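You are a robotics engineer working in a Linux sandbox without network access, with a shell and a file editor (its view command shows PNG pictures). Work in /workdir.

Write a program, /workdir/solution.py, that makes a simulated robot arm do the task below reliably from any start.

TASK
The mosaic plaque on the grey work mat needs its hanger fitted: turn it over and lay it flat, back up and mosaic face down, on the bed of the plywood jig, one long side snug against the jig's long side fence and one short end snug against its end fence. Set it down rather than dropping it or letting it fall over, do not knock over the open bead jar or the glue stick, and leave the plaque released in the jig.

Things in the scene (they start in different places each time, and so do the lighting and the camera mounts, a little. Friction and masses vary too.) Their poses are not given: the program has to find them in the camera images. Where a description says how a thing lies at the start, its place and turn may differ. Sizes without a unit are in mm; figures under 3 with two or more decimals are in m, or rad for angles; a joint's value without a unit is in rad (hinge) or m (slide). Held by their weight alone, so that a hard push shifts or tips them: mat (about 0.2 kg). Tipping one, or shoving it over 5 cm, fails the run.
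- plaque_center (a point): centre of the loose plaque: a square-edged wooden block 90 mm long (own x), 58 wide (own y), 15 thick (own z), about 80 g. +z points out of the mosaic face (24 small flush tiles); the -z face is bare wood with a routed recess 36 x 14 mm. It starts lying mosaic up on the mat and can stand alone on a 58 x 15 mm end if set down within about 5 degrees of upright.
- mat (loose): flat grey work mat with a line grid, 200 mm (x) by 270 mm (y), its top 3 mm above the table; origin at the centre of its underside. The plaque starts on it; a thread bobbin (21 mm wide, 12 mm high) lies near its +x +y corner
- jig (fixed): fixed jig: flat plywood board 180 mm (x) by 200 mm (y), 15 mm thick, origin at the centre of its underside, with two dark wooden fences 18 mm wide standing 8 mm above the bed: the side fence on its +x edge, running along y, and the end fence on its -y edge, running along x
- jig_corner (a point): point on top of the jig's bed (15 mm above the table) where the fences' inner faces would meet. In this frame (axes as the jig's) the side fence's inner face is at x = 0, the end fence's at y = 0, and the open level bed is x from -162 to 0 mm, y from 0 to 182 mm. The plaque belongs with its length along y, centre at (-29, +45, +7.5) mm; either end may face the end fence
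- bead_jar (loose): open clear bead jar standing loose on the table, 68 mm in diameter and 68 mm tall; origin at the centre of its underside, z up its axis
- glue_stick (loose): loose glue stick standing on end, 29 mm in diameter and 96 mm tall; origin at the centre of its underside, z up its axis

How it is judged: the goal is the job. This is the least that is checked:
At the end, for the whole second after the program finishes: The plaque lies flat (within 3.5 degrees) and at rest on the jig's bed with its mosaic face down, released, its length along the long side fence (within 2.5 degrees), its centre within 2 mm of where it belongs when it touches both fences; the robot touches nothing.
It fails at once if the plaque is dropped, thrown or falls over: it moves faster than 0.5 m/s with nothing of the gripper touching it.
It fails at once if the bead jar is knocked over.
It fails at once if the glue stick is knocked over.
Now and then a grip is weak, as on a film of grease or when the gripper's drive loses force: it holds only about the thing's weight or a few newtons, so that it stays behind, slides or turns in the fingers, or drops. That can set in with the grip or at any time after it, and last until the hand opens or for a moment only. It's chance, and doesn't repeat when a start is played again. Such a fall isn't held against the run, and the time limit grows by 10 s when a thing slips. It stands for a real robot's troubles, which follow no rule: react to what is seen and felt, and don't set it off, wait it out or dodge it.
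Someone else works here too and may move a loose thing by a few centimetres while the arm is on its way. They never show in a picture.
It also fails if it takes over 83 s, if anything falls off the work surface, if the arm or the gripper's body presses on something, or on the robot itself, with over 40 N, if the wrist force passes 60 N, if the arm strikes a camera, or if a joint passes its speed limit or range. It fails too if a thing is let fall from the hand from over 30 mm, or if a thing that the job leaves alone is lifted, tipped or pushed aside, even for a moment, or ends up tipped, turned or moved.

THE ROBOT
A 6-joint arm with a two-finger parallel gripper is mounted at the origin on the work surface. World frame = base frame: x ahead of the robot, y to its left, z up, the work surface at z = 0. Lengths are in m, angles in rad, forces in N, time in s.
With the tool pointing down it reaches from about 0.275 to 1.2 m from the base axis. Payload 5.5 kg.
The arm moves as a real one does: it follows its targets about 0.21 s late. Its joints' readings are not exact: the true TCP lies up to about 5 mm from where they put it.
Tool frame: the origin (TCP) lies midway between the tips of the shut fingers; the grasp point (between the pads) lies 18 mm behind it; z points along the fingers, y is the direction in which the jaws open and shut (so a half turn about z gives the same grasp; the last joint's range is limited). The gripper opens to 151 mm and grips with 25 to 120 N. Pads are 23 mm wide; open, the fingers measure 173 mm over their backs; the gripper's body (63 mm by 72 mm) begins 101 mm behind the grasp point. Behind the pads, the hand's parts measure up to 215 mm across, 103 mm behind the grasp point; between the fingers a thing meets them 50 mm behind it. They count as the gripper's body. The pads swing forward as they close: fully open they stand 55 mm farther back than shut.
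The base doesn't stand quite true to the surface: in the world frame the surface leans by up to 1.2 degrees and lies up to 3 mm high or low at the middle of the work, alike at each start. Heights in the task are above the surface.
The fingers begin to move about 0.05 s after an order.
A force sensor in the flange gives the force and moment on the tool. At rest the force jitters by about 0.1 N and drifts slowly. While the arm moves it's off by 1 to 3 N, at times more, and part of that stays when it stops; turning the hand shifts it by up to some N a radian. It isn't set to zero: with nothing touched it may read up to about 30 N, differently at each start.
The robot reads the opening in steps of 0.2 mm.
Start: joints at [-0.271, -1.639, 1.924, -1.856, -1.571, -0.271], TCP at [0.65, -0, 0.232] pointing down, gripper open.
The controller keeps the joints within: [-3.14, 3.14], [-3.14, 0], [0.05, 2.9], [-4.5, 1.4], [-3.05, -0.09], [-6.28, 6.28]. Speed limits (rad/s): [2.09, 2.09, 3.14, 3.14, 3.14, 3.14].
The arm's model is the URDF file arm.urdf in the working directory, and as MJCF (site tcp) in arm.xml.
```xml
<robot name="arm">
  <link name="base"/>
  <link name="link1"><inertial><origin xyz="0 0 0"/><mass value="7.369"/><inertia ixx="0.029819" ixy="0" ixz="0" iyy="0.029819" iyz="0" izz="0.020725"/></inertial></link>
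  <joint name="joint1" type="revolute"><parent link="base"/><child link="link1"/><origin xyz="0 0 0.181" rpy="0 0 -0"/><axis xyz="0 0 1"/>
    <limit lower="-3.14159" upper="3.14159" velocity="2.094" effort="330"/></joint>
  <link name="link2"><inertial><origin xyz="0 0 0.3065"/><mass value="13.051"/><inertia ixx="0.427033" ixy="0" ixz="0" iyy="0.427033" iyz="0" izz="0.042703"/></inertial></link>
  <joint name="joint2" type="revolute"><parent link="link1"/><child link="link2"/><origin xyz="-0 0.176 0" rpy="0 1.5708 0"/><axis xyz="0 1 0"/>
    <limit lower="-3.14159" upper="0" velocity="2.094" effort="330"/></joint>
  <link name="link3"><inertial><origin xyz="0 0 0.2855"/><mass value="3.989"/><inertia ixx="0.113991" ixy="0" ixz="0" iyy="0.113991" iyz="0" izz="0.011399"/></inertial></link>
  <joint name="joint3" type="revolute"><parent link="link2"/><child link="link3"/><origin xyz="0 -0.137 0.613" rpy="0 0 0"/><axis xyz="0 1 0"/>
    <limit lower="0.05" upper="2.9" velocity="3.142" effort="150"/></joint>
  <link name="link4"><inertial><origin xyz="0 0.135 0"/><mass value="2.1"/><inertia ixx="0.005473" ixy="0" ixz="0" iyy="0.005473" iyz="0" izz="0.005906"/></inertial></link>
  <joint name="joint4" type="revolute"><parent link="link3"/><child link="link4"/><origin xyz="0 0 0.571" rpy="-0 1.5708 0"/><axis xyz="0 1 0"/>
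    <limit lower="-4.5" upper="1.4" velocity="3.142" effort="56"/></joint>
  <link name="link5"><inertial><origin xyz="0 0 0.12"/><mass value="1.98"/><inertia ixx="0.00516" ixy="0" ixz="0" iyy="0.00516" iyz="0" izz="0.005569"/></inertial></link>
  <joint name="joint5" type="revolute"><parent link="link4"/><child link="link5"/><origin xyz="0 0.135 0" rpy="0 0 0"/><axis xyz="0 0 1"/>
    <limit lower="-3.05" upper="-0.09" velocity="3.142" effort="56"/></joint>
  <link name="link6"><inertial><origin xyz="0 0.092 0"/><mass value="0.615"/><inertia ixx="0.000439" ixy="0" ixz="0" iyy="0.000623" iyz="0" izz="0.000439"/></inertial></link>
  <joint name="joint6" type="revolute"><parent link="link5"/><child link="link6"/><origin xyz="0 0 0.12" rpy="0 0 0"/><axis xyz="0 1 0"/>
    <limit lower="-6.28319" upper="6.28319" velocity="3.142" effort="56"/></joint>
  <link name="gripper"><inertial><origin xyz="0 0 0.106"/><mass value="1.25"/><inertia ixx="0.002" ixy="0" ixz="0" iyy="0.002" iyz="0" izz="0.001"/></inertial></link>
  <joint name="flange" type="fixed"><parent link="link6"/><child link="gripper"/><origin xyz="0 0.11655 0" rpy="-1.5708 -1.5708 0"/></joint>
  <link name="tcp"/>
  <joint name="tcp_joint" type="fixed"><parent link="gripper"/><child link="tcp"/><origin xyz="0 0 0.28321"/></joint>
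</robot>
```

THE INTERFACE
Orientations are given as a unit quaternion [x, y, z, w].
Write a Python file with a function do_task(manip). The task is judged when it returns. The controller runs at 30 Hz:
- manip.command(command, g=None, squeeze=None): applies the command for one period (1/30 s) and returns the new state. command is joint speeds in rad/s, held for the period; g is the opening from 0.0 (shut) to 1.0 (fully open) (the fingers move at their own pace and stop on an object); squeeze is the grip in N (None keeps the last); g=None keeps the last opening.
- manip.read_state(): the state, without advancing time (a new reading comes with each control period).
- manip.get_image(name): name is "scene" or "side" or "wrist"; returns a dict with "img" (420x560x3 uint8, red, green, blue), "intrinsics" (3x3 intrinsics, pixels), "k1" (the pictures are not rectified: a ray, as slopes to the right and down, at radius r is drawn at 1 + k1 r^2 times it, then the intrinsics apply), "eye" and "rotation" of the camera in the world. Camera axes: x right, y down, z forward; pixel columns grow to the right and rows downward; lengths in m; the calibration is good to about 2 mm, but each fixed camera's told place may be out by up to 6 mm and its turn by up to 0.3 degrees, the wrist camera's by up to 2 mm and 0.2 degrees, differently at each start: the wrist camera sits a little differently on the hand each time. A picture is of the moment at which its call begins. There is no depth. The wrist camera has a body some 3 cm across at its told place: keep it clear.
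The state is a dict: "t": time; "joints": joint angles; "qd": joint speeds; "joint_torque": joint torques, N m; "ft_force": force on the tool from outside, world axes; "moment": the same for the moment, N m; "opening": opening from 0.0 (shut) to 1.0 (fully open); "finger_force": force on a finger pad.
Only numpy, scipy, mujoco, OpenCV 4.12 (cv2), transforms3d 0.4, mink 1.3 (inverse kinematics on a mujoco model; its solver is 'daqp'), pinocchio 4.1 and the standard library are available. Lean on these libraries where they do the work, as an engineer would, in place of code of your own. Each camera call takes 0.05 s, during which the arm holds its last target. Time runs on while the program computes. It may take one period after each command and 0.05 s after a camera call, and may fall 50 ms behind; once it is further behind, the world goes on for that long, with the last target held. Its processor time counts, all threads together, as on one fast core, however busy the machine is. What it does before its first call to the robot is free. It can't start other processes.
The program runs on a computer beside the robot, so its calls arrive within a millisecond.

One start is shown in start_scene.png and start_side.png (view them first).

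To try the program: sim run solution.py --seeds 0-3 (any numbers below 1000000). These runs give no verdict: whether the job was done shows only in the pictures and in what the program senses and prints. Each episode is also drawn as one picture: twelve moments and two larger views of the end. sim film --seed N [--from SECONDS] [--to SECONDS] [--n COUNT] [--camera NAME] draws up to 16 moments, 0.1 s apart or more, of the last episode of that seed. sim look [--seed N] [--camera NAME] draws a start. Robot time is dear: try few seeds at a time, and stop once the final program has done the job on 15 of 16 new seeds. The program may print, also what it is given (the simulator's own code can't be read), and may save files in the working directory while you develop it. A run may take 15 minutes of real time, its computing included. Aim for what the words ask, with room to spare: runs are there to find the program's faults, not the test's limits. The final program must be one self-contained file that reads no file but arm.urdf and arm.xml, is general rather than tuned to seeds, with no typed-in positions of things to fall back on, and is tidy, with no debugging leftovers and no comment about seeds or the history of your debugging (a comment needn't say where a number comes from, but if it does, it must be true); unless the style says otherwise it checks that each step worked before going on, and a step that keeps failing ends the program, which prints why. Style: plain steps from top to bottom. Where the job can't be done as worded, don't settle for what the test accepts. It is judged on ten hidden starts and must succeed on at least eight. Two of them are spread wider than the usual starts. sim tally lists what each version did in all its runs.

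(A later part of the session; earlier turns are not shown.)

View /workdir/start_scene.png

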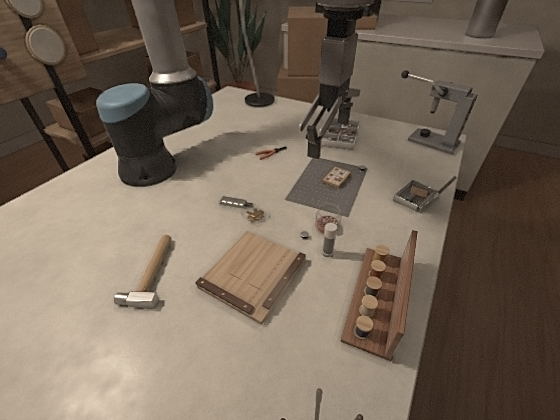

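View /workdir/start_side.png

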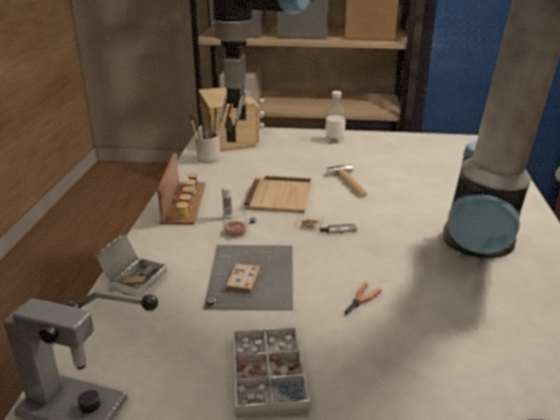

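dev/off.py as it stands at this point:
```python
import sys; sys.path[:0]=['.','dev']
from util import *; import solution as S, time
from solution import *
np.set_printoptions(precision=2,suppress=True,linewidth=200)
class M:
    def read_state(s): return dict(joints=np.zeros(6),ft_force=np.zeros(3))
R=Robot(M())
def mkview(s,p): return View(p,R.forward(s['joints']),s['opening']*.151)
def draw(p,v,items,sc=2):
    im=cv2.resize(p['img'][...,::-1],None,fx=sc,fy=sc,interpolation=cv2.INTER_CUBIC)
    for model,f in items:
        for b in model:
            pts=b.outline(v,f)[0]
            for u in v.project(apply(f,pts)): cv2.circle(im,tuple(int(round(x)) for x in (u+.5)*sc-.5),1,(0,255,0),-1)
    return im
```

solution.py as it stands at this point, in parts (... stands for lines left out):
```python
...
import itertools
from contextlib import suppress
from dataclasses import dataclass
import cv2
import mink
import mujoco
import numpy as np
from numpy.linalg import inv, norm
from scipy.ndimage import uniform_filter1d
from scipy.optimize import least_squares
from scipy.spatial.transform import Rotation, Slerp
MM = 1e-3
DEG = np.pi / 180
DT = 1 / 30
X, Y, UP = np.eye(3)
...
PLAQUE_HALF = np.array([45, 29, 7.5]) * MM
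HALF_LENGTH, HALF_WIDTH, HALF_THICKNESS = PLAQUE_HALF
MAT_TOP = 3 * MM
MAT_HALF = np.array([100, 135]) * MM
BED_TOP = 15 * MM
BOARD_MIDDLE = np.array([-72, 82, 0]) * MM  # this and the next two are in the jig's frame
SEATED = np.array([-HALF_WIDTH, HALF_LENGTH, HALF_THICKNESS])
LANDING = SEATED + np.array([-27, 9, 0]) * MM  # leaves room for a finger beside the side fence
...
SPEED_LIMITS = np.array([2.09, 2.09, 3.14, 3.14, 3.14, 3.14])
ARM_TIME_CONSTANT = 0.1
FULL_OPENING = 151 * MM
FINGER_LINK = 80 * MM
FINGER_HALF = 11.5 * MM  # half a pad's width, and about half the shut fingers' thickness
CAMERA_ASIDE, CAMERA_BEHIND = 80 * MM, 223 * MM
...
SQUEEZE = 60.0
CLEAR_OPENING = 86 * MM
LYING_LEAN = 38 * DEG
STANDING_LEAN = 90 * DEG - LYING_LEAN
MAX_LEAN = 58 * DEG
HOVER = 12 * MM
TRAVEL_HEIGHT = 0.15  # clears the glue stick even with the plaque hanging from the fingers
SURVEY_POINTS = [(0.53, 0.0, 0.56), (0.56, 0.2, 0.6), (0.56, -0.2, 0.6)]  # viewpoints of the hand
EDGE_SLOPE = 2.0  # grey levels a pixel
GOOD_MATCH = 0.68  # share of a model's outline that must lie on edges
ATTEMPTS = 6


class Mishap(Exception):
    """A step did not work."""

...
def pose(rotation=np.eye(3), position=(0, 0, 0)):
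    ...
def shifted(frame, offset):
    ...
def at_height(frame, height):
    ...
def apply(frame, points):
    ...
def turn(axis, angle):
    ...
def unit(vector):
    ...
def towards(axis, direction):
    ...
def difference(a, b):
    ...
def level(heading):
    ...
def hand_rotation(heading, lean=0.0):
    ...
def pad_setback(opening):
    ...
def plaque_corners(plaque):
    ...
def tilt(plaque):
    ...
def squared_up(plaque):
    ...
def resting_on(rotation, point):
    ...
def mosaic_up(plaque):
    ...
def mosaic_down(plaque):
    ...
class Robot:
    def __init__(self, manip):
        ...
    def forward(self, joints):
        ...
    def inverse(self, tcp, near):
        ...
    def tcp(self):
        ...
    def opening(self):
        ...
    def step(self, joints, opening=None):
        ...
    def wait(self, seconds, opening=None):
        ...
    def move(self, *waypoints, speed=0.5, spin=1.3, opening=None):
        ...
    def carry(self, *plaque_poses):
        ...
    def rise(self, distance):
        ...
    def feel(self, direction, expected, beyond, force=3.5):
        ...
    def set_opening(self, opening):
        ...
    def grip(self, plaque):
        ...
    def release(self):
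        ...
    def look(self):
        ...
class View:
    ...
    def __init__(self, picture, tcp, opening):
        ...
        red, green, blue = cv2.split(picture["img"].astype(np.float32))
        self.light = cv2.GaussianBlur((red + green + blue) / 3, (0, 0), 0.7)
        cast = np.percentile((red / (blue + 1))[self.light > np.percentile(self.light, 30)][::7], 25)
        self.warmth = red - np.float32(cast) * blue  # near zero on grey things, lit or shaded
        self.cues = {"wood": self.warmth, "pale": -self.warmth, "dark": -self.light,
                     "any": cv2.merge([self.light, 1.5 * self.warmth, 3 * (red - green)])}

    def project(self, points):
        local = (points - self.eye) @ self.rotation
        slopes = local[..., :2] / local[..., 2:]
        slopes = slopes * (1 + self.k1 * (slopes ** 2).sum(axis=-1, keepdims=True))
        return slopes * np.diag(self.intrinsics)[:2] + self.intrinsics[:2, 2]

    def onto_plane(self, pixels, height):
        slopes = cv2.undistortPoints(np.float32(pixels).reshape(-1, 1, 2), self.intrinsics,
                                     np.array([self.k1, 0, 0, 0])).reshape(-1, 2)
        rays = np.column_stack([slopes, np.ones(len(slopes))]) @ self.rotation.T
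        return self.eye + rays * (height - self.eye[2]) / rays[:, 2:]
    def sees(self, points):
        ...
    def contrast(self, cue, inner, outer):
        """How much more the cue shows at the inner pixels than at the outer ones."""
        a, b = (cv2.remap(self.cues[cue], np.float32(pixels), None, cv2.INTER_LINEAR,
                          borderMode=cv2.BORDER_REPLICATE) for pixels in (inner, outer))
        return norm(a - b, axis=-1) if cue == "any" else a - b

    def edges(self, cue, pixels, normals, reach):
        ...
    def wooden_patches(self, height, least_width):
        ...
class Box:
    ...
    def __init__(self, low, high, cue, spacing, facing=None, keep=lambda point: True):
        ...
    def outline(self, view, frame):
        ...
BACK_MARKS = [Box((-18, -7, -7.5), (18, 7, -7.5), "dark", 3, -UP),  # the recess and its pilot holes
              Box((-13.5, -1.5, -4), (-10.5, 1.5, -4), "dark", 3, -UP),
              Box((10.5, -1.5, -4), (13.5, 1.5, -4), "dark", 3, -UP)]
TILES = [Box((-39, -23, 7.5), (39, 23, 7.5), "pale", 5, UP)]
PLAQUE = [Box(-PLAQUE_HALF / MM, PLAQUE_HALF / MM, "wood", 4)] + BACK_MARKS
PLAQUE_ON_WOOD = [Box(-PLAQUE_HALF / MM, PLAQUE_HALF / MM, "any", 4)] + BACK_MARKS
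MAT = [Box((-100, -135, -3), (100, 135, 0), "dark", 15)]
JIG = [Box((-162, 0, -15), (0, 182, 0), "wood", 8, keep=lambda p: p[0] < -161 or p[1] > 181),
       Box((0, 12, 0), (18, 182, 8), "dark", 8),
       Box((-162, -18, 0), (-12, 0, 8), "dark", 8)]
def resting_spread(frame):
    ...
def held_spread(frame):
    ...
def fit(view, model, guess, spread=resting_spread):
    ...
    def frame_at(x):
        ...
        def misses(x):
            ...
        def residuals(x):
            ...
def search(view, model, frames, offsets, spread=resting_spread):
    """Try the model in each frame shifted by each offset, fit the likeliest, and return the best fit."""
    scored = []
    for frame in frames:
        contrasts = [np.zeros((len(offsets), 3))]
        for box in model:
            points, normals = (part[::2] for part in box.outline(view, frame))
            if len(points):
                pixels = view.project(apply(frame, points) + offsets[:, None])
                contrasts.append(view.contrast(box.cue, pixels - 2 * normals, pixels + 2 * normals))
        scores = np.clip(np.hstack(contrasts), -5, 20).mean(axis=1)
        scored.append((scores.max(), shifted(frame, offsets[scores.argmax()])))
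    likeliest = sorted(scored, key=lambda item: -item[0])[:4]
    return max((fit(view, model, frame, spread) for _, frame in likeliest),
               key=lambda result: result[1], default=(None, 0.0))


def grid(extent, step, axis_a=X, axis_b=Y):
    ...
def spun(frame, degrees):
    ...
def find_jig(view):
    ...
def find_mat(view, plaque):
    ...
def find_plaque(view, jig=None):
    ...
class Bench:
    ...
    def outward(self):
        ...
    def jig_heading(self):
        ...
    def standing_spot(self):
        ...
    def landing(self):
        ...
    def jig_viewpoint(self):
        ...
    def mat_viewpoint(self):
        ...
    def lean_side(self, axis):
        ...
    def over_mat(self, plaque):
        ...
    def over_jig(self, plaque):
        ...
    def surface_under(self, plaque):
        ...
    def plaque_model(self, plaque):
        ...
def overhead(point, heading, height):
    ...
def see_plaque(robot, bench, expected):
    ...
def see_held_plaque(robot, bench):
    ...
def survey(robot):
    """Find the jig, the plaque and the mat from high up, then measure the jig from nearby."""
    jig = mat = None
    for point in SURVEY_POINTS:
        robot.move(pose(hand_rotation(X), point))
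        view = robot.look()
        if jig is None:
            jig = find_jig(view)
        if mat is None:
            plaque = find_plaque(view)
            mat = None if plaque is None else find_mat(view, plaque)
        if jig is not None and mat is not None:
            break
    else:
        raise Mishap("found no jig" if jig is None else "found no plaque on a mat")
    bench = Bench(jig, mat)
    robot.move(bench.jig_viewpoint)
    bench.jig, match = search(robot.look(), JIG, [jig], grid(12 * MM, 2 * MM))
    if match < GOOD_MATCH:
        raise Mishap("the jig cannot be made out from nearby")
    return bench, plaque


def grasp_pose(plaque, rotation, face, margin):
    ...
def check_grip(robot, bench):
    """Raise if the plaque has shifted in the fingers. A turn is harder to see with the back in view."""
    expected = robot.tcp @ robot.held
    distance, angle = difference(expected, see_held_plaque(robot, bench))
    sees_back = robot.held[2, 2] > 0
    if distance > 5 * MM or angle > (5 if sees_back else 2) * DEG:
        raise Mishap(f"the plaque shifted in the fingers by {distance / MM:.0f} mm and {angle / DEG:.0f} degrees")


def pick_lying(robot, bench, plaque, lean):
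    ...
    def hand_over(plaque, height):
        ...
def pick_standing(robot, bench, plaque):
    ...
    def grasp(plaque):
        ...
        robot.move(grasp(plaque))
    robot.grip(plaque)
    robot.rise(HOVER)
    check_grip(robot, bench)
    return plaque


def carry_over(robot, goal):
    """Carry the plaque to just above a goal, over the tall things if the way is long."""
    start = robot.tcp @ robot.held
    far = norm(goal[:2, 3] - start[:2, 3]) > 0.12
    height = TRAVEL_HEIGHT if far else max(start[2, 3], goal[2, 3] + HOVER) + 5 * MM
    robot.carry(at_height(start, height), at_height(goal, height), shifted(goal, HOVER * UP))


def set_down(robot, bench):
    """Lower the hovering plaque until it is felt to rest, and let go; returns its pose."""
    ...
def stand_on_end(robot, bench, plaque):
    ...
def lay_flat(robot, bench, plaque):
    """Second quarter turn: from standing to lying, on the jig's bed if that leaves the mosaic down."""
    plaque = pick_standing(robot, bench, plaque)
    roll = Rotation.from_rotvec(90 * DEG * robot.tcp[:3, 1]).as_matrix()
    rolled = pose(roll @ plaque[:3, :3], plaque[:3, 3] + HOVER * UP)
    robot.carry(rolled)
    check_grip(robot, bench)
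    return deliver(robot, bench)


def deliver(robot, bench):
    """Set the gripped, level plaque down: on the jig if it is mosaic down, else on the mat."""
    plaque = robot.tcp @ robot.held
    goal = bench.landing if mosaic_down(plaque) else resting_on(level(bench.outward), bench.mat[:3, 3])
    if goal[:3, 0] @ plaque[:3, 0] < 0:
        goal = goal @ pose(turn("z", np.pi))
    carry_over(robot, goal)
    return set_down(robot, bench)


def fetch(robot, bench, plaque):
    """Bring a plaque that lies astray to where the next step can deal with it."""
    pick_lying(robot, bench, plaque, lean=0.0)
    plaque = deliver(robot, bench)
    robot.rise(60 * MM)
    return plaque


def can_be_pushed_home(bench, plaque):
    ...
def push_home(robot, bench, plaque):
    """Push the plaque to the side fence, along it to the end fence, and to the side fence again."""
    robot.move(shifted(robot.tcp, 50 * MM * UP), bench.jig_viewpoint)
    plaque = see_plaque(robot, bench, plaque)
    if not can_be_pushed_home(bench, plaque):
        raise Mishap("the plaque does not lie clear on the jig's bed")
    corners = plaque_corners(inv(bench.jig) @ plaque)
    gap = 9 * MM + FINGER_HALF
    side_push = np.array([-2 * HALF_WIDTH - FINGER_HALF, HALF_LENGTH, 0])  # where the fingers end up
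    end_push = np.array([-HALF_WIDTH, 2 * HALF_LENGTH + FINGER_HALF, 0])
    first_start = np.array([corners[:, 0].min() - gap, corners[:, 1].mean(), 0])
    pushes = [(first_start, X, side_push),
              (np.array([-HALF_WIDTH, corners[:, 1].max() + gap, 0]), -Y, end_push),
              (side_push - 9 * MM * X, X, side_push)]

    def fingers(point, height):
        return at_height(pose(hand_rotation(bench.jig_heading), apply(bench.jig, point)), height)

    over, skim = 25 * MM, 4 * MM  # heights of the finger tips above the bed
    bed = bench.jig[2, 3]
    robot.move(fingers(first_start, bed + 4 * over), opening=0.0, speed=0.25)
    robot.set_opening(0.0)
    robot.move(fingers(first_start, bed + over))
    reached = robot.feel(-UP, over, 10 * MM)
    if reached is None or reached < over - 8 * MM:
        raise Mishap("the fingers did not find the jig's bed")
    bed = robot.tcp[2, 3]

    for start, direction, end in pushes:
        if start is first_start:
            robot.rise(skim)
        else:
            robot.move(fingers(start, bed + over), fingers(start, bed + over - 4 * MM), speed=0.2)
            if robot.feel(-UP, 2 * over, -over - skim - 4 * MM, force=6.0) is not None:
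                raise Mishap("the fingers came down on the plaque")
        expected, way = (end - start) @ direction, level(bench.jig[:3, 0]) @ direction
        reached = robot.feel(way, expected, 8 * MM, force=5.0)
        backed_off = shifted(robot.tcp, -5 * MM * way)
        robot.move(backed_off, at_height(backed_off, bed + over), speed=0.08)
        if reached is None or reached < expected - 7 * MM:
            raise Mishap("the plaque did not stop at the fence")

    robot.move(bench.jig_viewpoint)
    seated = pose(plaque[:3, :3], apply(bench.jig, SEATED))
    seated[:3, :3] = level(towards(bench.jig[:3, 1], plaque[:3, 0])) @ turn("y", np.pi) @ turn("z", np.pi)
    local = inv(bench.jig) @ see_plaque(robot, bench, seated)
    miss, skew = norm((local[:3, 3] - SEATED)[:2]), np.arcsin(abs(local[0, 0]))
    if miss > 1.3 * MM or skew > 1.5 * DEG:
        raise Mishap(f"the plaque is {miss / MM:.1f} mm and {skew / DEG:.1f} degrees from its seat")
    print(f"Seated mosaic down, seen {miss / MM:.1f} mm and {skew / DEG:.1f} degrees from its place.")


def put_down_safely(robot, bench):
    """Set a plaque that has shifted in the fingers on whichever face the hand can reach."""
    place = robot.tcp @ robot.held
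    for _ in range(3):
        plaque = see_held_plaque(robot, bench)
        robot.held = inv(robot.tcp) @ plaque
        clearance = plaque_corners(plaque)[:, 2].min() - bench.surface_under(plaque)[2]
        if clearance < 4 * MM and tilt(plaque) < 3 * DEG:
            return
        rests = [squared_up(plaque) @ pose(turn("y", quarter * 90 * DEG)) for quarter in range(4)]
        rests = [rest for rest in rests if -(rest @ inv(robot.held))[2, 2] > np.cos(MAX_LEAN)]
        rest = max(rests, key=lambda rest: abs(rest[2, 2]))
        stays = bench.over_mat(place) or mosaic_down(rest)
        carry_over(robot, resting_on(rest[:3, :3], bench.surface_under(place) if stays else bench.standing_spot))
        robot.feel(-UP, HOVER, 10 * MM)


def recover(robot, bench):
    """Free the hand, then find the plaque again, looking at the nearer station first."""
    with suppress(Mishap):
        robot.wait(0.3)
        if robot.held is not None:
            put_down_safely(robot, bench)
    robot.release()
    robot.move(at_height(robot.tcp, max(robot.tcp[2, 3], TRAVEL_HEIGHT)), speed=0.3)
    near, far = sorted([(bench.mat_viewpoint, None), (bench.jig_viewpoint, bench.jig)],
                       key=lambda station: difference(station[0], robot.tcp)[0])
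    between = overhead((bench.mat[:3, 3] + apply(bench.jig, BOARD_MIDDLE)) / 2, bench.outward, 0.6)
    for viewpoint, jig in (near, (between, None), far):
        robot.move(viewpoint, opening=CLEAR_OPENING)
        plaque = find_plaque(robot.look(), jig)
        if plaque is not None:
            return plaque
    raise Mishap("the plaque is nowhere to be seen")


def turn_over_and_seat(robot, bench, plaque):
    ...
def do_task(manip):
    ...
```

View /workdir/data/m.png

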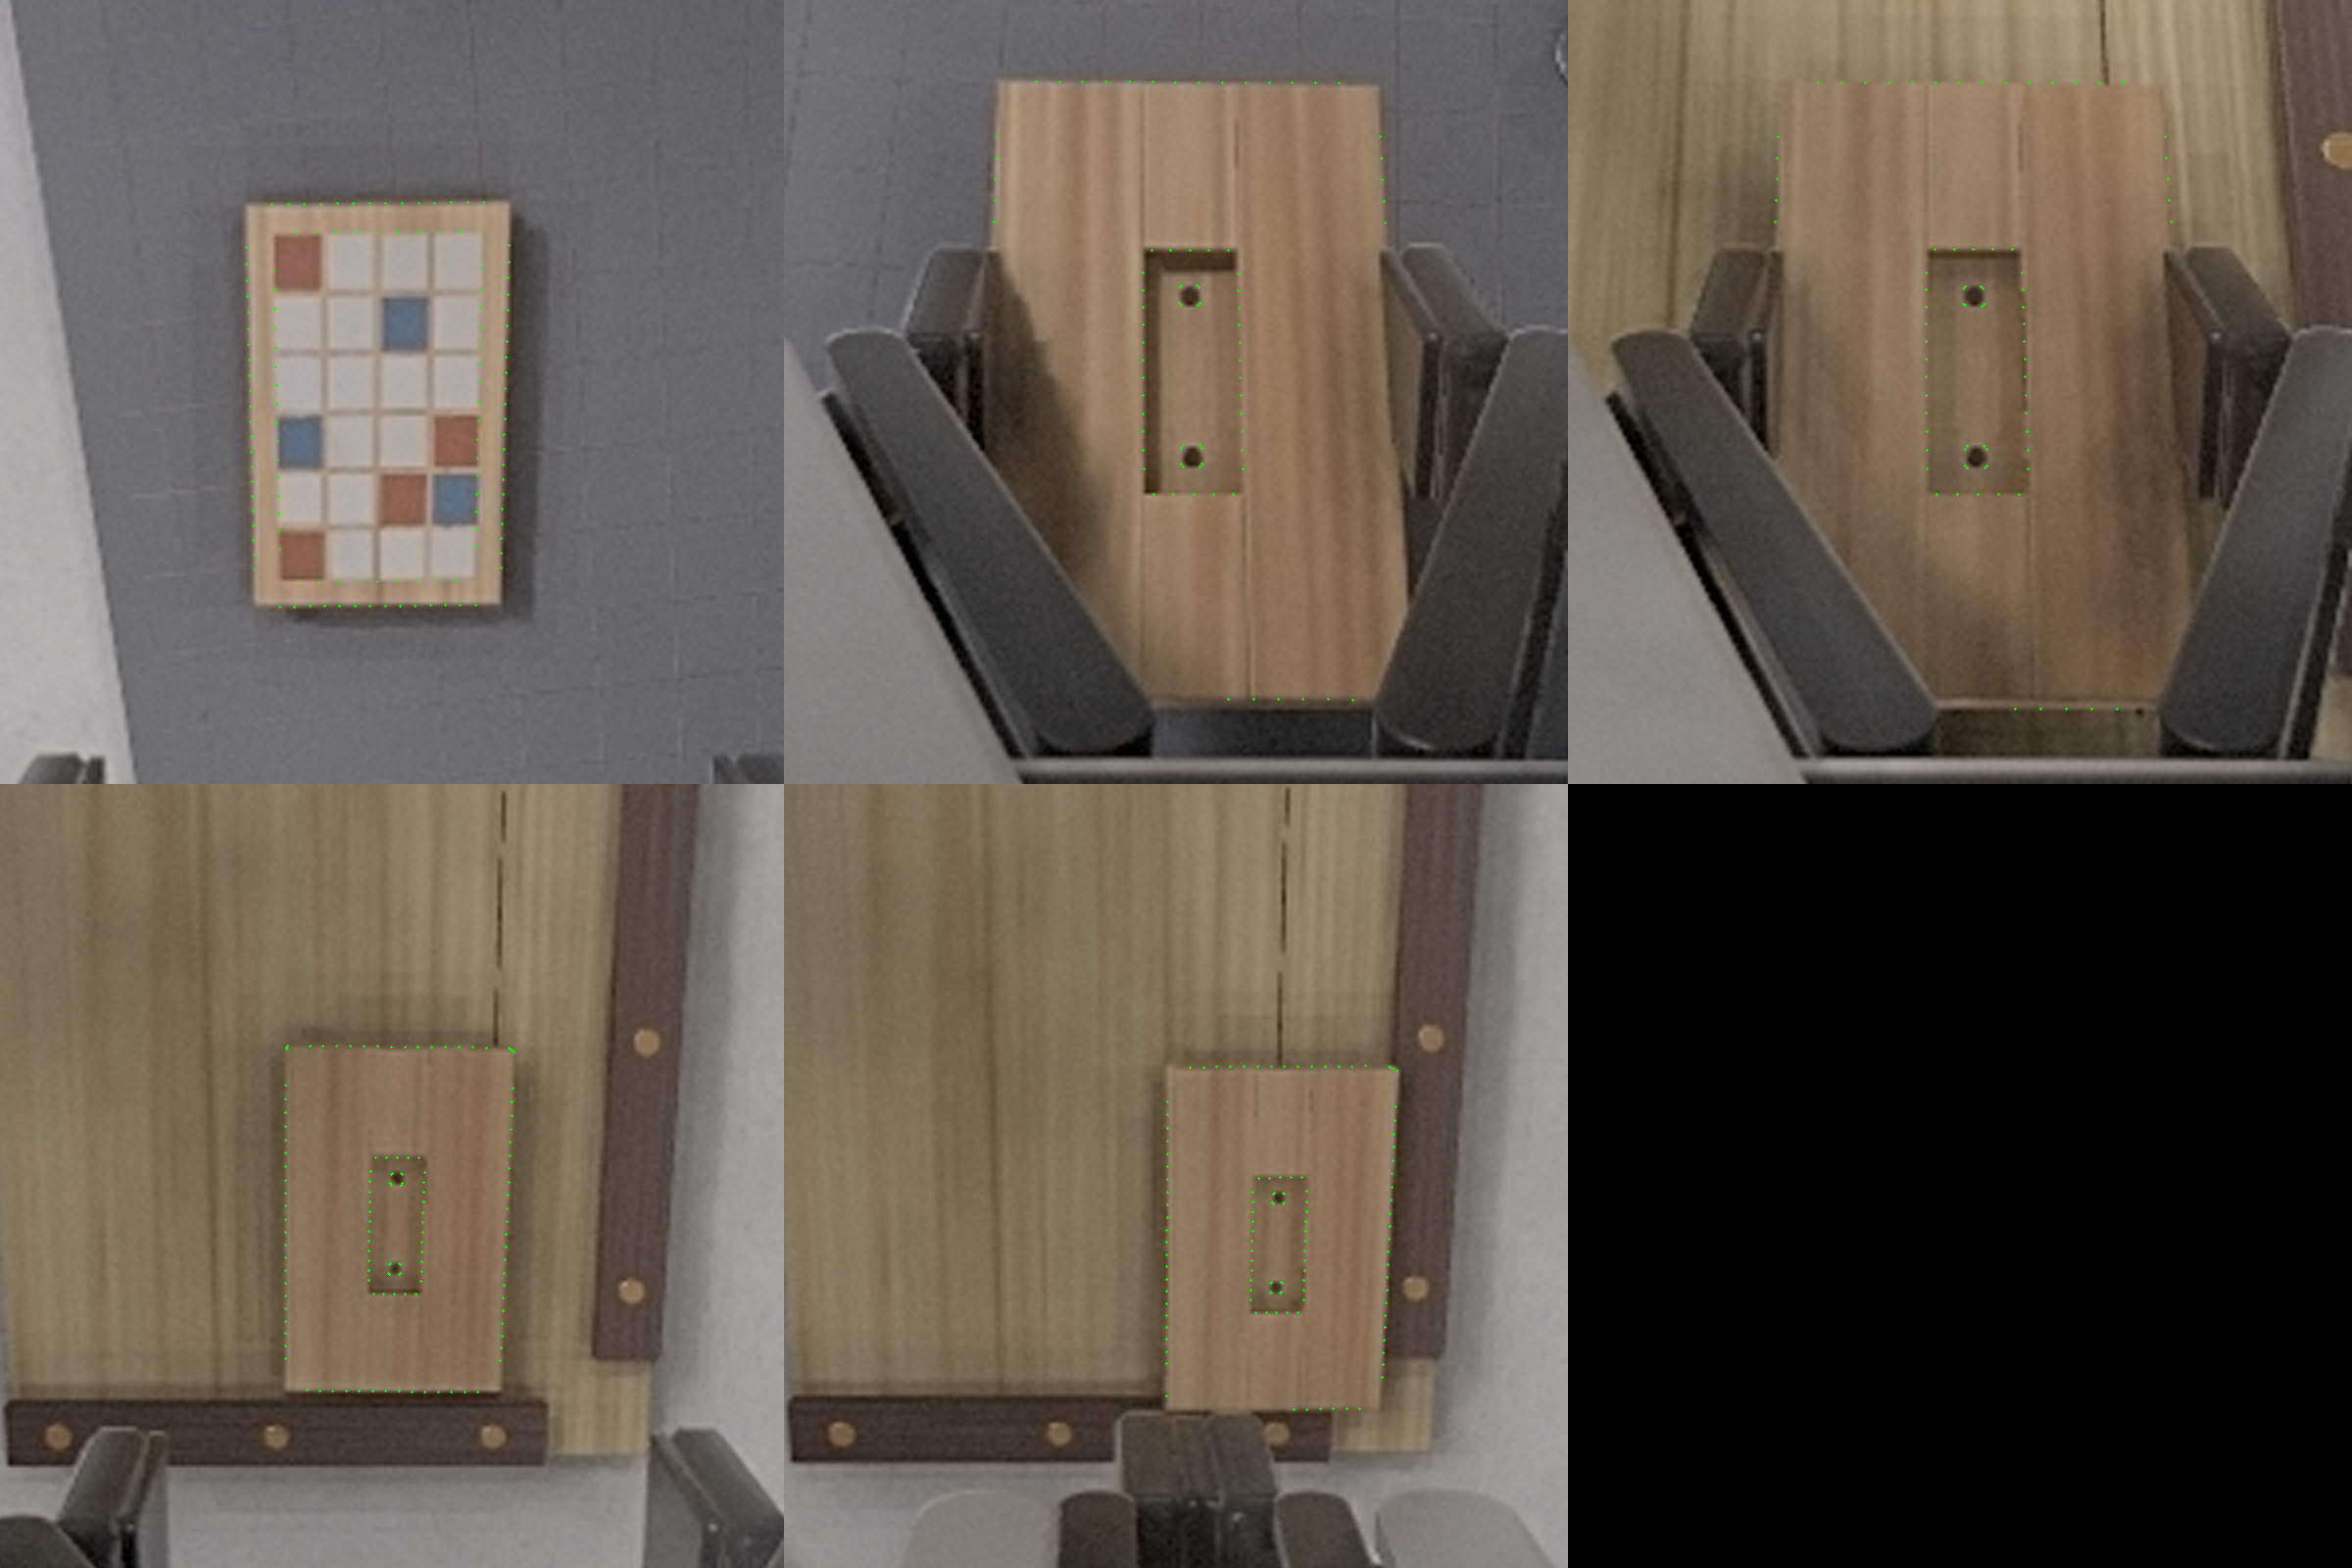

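```bash
cd /workdir; python3 - <<'E'
s=open('solution.py').read()
def rep(a,b):
    global s
    assert s.count(a)==1,a
    s=s.replace(a,b)
rep('''    def project(self, points):
        local = (points - self.eye) @ self.rotation
        slopes = local[..., :2] / local[..., 2:]
        slopes = slopes * (1 + self.k1 * (slopes ** 2).sum(axis=-1, keepdims=True))
        return slopes * np.diag(self.intrinsics)[:2] + self.intrinsics[:2, 2]
''','''    def project(self, points, offsets=None):
        """Pixels of the points; with offsets, one row of pixels for each offset of them all."""
        local = ((points - self.eye) @ self.rotation).T
        if offsets is not None:
            local = np.float32(local)[:, None, :] + np.float32(offsets @ self.rotation).T[:, :, None]
        right, down = local[0] / local[2], local[1] / local[2]
        stretch = 1 + float(self.k1) * (right * right + down * down)
        (fx, _, cx), (_, fy, cy) = self.intrinsics[:2].tolist()
        return np.stack([fx * stretch * right + cx, fy * stretch * down + cy], axis=-1)
''')
rep('''                pixels = view.project(apply(frame, points) + offsets[:, None])
                contrasts.append(view.contrast(box.cue, pixels - 2 * normals, pixels + 2 * normals))
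''','''                pixels, across = view.project(apply(frame, points), offsets), np.float32(2 * normals)
                contrasts.append(view.contrast(box.cue, pixels - across, pixels + across))
''')
rep("contrasts = [np.zeros((len(offsets), 3))]","contrasts = [np.zeros((len(offsets), 3), np.float32)]  # so that a few lucky points cannot win")
rep('''        return norm(a - b, axis=-1) if cue == "any" else a - b''','''        step = a - b
        return np.sqrt(np.einsum("ijk,ijk->ij", step, step)) if cue == "any" else step''')
rep('''    """Raise if the plaque has shifted in the fingers. A turn is harder to see with the back in view."""''','''    """Raise if the plaque has shifted in the fingers. A turn is measured less well face on."""''')
rep('''    sees_back = robot.held[2, 2] > 0
    if distance > 5 * MM or angle > (5 if sees_back else 2) * DEG:''','''    face_on = abs(robot.held[:3, 2] @ unit(CAMERA_ASIDE * X - CAMERA_BEHIND * UP)) > 0.8
    if distance > (6 if face_on else 4) * MM or angle > (5 if face_on else 2) * DEG:''')
rep('''    carry_over(robot, goal)
    return set_down(robot, bench)
''','''    carry_over(robot, goal)
    plaque = set_down(robot, bench)
    robot.rise(40 * MM)
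    return plaque
''')
rep('''    plaque = deliver(robot, bench)
    robot.rise(60 * MM)
    return plaque
''','''    return deliver(robot, bench)
''')
rep("robot.move(shifted(robot.tcp, 50 * MM * UP), bench.jig_viewpoint)","robot.move(bench.jig_viewpoint)")
rep('''            robot.move(fingers(start, bed + over), fingers(start, bed + over - 4 * MM), speed=0.2)
            if robot.feel(-UP, 2 * over, -over - skim - 4 * MM, force=6.0) is not None:''','''            robot.move(fingers(start, bed + over), speed=0.2)
            if robot.feel(-UP, over - skim, 0, force=6.0) is not None:''')
rep("over, skim = 25 * MM, 4 * MM","over, skim = 22 * MM, 4 * MM")
rep('''    seated = pose(plaque[:3, :3], apply(bench.jig, SEATED))
    seated[:3, :3] = level(towards(bench.jig[:3, 1], plaque[:3, 0])) @ turn("y", np.pi) @ turn("z", np.pi)
''','''    seated = pose(bench.landing[:3, :3], apply(bench.jig, SEATED))
''')
rep('''        plaque = see_held_plaque(robot, bench)
        robot.held = inv(robot.tcp) @ plaque
''','''        with suppress(Mishap):
            robot.held = inv(robot.tcp) @ see_held_plaque(robot, bench)
        plaque = robot.tcp @ robot.held
''')
rep("GOOD_MATCH = 0.68","GOOD_MATCH = 0.62")
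open('solution.py','w').write(s)
E
python3 - <<'E'
import sys; sys.path[:0]=['dev']
from off import *
log,pics=pickle.load(open('data/run_22048688.pkl','rb'))
V=[mkview(s,p) for n,s,p in pics]
t0=time.time(); j=find_jig(V[0]);  p=find_plaque(V[0]);  m=find_mat(V[0],p); print(time.time()-t0)
j,q=search(V[1],JIG,[j],grid(.012,.002))
for i in (1,15):
  t0=time.time(); p=find_plaque(V[i],j); print(time.time()-t0,p)
E
sim run dev/rec.py --seeds 5; sim run dev/rec.py --seeds 10-11
```

```text
1.2416355609893799
4.9744789600372314 None
1.964087963104248 [[-0.06 -1.    0.    0.44]
 [-1.    0.06  0.   -0.18]
 [-0.   -0.   -1.    0.02]
 [ 0.    0.    0.    1.  ]]
seed 5: ran (48.28 s, 0.26 s of it while the program computed)
  peaks (forces smoothed over 0.04 s; joint_speed as a share of its limit): {'wrist_N': 29.44, 'joint_speed': 0.48}
  printed:
    1.3 #0 find_jig [580.3 180.6  16.5] [0.2 0.1 8.6] q=0.85
    1.3 #0 find_plaque [ 104.1 -212.9   10.6] [-180.    -0.   -76.6] q=0.61
    1.3 #0 find_mat [  50.1 -302.9    3. ] [ 0.  0. 12.] q=0.00
    2.6 #1 find_plaque [14.4 30.4 10.5] [ 0.   0.  78.5] q=0.00
    2.6 #1 find_plaque [ 481.7 -281.    13.2] [-0.1  0.2 84.5] q=0.68
    2.6 #1 find_mat [ 495.8 -262.8    2.2] [  0.    0.  175.6] q=1.00
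    4.5 #2 survey [575.7 181.9  16.6] [0.2 0.2 8.5] q=0.99
    6.2 #3 plaq [-5.2  2.7  3.2] [ 0.  -0.  -0.1] q=0.88
    7.6 #4 plaq [ 0.9  1.4 -8.7] [ 0.   0.4 -0.6] q=0.97
    8.3 #5 plaq [ 0.2  0.  -0.2] [-0.1  0.3 -0.1] q=0.96
    10.8 feel -0.6
    12.6 #6 held [ 0.4  0.9 -0.6] [ 0.  -0.3  0. ] q=0.92
    14.5 #7 held [ 0.8  0.9 -0.5] [ 0.1 -0.3 -0.1] q=0.96
    15.5 feel -3.7
    15.5 #8 held [ 1.   0.8 -0.8] [ 0.  -0.1 -0. ] q=0.92
    15.8 #9 plaq [0.5 1.3 0.4] [ 0.4 -0.2 -0.1] q=0.94
    18.3 #10 plaq [ 4.7  1.9 -1.2] [-0.2  0.   0.6] q=0.86
    20.0 #11 held [0.3 1.1 1.2] [-0.   0.9  0.3] q=0.83
    22.0 #12 held [0.3 1.  0.8] [0.1 1.6 0.3] q=0.85
    24.7 #13 held [-0.3  1.  -0.6] [-0.  -0.2  0.3] q=0.92
    26.0 feel -1.6
    26.0 #14 held [-0.2  0.9 -0.8] [-0.  -0.9  0.3] q=0.93
    28.3 #15 plaq [0.8 1.6 0.4] [-0.   0.   0.8] q=0.98
    32.1 feel -1.7
    35.5 feel 2.1
    38.8 feel None
    40.0 feel -3.6
    43.4 feel None
    44.9 feel 2.2
    46.9 #16 plaq [ 0.2 -0.5 -2.1] [ 0.  -0.  -0.1] q=0.95
    Seated mosaic down, seen 0.6 mm and 0.1 degrees from its place.
    data/run_22112870.pkl
seed 5 drawn, picture: /workdir/pics/film_5_5.png
1 run
seed 10: ran (47.46 s, 0.53 s of it while the program computed)
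  peaks (forces smoothed over 0.04 s; joint_speed as a share of its limit): {'wrist_N': 24.52, 'joint_speed': 0.55}
  printed:
    1.3 #0 find_jig [690.6 176.1  15.8] [ 0.2 -0.1  9.5] q=0.92
    1.3 #0 find_plaque [ 526.6 -292.    14. ] [ 0.1  0.2 66.3] q=0.65
    1.3 #0 find_mat [ 502.3 -302.6    2.2] [-3.000e-01 -1.000e-01  1.558e+02] q=0.98
    3.7 #1 survey [691.2 177.4  16.7] [0.  0.  9.6] q=0.92
    5.4 #2 plaq [-2.8 -3.1  4.3] [0.  0.1 2. ] q=1.00
    6.7 #3 plaq [ 0.4  1.2 -9.2] [0.  0.4 0. ] q=0.97
    7.5 #4 plaq [-0.3  0.  -0.4] [0.1 0.2 0. ] q=0.97
    10.2 feel 0.9
    12.0 #5 held [ 0.5 -1.2 -0.4] [-0.1  0.1 -0.2] q=0.98
    13.9 #6 held [ 1.4 -1.2 -0.6] [ 0.  -0.4 -0.2] q=0.86
    15.2 feel -0.5
    15.2 #7 held [ 0.2 -1.   0.2] [-0.1  0.1  0.1] q=0.96
    15.6 #8 plaq [-0.1 -1.1  0.8] [ 0.3 -0.2 -0.1] q=0.95
    18.0 #9 plaq [ 1.5  1.6 -1.7] [1.7 0.4 0.4] q=0.80
    19.1 #10 held [ 1.9 -0.8  0.2] [0.  1.6 0.2] q=0.79
    21.0 #11 held [ 0.8 -0.9 -3.4] [0.  0.1 0.2] q=0.83
    23.9 #12 held [ 1.2 -0.9 -1.9] [0.  0.2 0.3] q=0.92
    25.5 feel 1.3
    25.5 #13 held [ 1.6 -0.8 -0.9] [0.  0.4 0.2] q=0.89
    27.8 #14 plaq [ 1.9 -1.  -1.6] [-0.  0.  1.] q=0.99
    31.8 feel -0.9
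    34.7 feel -0.6
    38.1 feel None
    39.6 feel -0.8
    42.9 feel None
    44.1 feel -0.6
    46.1 #15 plaq [ 0.1 -0.8 -2.9] [-0.1 -0.  -0. ] q=1.00
    Seated mosaic down, seen 0.8 mm and 0.0 degrees from its place.
    data/run_22126451.pkl
seed 11: ran (47.09 s, 0.14 s of it while the program computed)
  peaks (forces smoothed over 0.04 s; joint_speed as a share of its limit): {'wrist_N': 31.32, 'joint_speed': 0.55}
  printed:
    1.3 #0 find_jig [ 542.8 -345.5   12.6] [0.3 0.1 4.7] q=0.90
    1.3 #0 find_plaque [617.8 212.3  12.5] [-0.1 -0.  55.3] q=0.73
    1.3 #0 find_mat [628.  183.1   3.5] [  0.   -0.  160.6] q=1.00
    3.5 #1 survey [ 547.1 -343.9   13.2] [0.2 0.2 4.7] q=0.96
    5.2 #2 plaq [3.6 1.2 5.4] [-0.   0.   0.1] q=0.94
    6.5 #3 plaq [ 0.3  1.3 -4.6] [-0.  -0.4 -0.6] q=1.00
    9.3 feel 1.5
    11.1 #4 held [-0.2 -1.6 -0.2] [-0.  -0.2 -0. ] q=0.98
    13.2 #5 held [ 0.3 -1.5  0.3] [ 0.1 -0.5  0. ] q=0.94
    14.9 feel 2.4
    14.9 #6 held [ 0.4 -1.4  0.3] [-0.1 -0.5  0. ] q=0.92
    15.2 #7 plaq [-0.6 -1.8  0.8] [-0.7 -0.3 -0.3] q=0.97
    17.6 #8 plaq [ 3.2 -1.1 -1.5] [ 0.3 -0.2  0.4] q=0.75
    19.4 #9 held [-0.2 -1.9  1. ] [-0.  -0.8 -0. ] q=0.83
    21.3 #10 held [ 0.  -1.6  0.3] [-0.  -0.7  0.1] q=0.74
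    24.1 #11 held [-0.1 -1.7  0.7] [-0.  -0.5  0.2] q=0.91
    25.6 feel 1.1
    25.6 #12 held [-0.8 -1.8  2.4] [-0.  -1.8  0.2] q=0.90
    28.0 #13 plaq [ 2.1 -2.8  0.2] [0.1 0.1 0.5] q=0.99
    31.8 feel -1.1
    34.6 feel -1.1
    38.0 feel None
    39.2 feel -2.7
    42.6 feel None
    43.7 feel -1.2
    45.7 #14 plaq [0.3 0.1 2.1] [-0.1  0.1 -0.1] q=1.00
    Seated mosaic down, seen 0.3 mm and 0.1 degrees from its place.
    data/run_22125942.pkl
seed 10 drawn, picture: /workdir/pics/film_7_10.png
seed 11 drawn, picture: /workdir/pics/film_7_11.png
2 run
```

```bash
cd /workdir; cat > dev/forces.py <<'E'
import sys; sys.path[:0]=['dev']
from off import *
for f in sys.argv[1:]:
    log,pics,fits=pickle.load(open(f,'rb'))
    t=np.array([s['t'] for c,g,s in log]);F=np.array([s['ft_force'] for c,g,s in log])
    from scipy.ndimage import median_filter
    D=F-median_filter(F,size=(61,1),mode='nearest'); n=norm(D,axis=1)
    print(f,[(round(t[i],1),D[i].round().astype(int).tolist()) for i in range(len(t)) if n[i]>8 and n[i]==n[max(0,i-10):i+10].max()])
E
python3 dev/forces.py data/run_22112870.pkl data/run_22126451.pkl data/run_22125942.pkl | sed 's/np.float64//g'
python3 - <<'E'
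import sys; sys.path[:0]=['dev']
from off import *
ims=[]
for f,idx in (('22112870',(0,1)),('22126451',(0,)),('22125942',(0,))):
  log,pics,fits=pickle.load(open(f'data/run_{f}.pkl','rb'))
  for i in idx:
    n,s,p=pics[i]; v=mkview(s,p); im=cv2.resize(p['img'][...,::-1],None,fx=1.7,fy=1.7)
    m=cv2.resize(np.uint8(v.warmth>0.1*v.light+3),None,fx=1.7,fy=1.7)
    cv2.drawContours(im,cv2.findContours(m,cv2.RETR_LIST,1)[0],-1,(0,255,0),1); ims.append(im)
mont(ims,2,'data/m.png')
E
```

View /workdir/data/m.png

```text
data/run_22112870.pkl [((10.6), [-2, 0, 13]), ((11.8), [-1, -2, 16]), ((15.3), [-3, 2, 12]), ((19.3), [-3, -2, 15]), ((25.7), [-4, 1, 14]), ((31.9), [-15, -3, 31]), ((35.3), [-11, -3, 13]), ((39.8), [-2, 10, 0]), ((44.7), [-10, -2, 12])]
data/run_22126451.pkl [((10.0), [-4, 1, 16]), ((11.2), [0, -1, 13]), ((15.0), [-1, 2, 10]), ((18.3), [-2, -1, 13]), ((25.3), [-3, 0, 11]), ((31.5), [-12, -2, 25]), ((34.5), [-11, -2, 11]), ((39.3), [-2, 10, 1]), ((43.9), [-10, -2, 11])]
data/run_22125942.pkl [((9.1), [-2, 1, 12]), ((10.4), [0, 2, 9]), ((14.6), [-2, -2, 15]), ((25.4), [-2, 0, 17]), ((31.6), [-10, 13, 33]), ((34.4), [-12, 1, 10]), ((39.0), [-2, 10, 10]), ((43.5), [-10, 0, 9])]
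```

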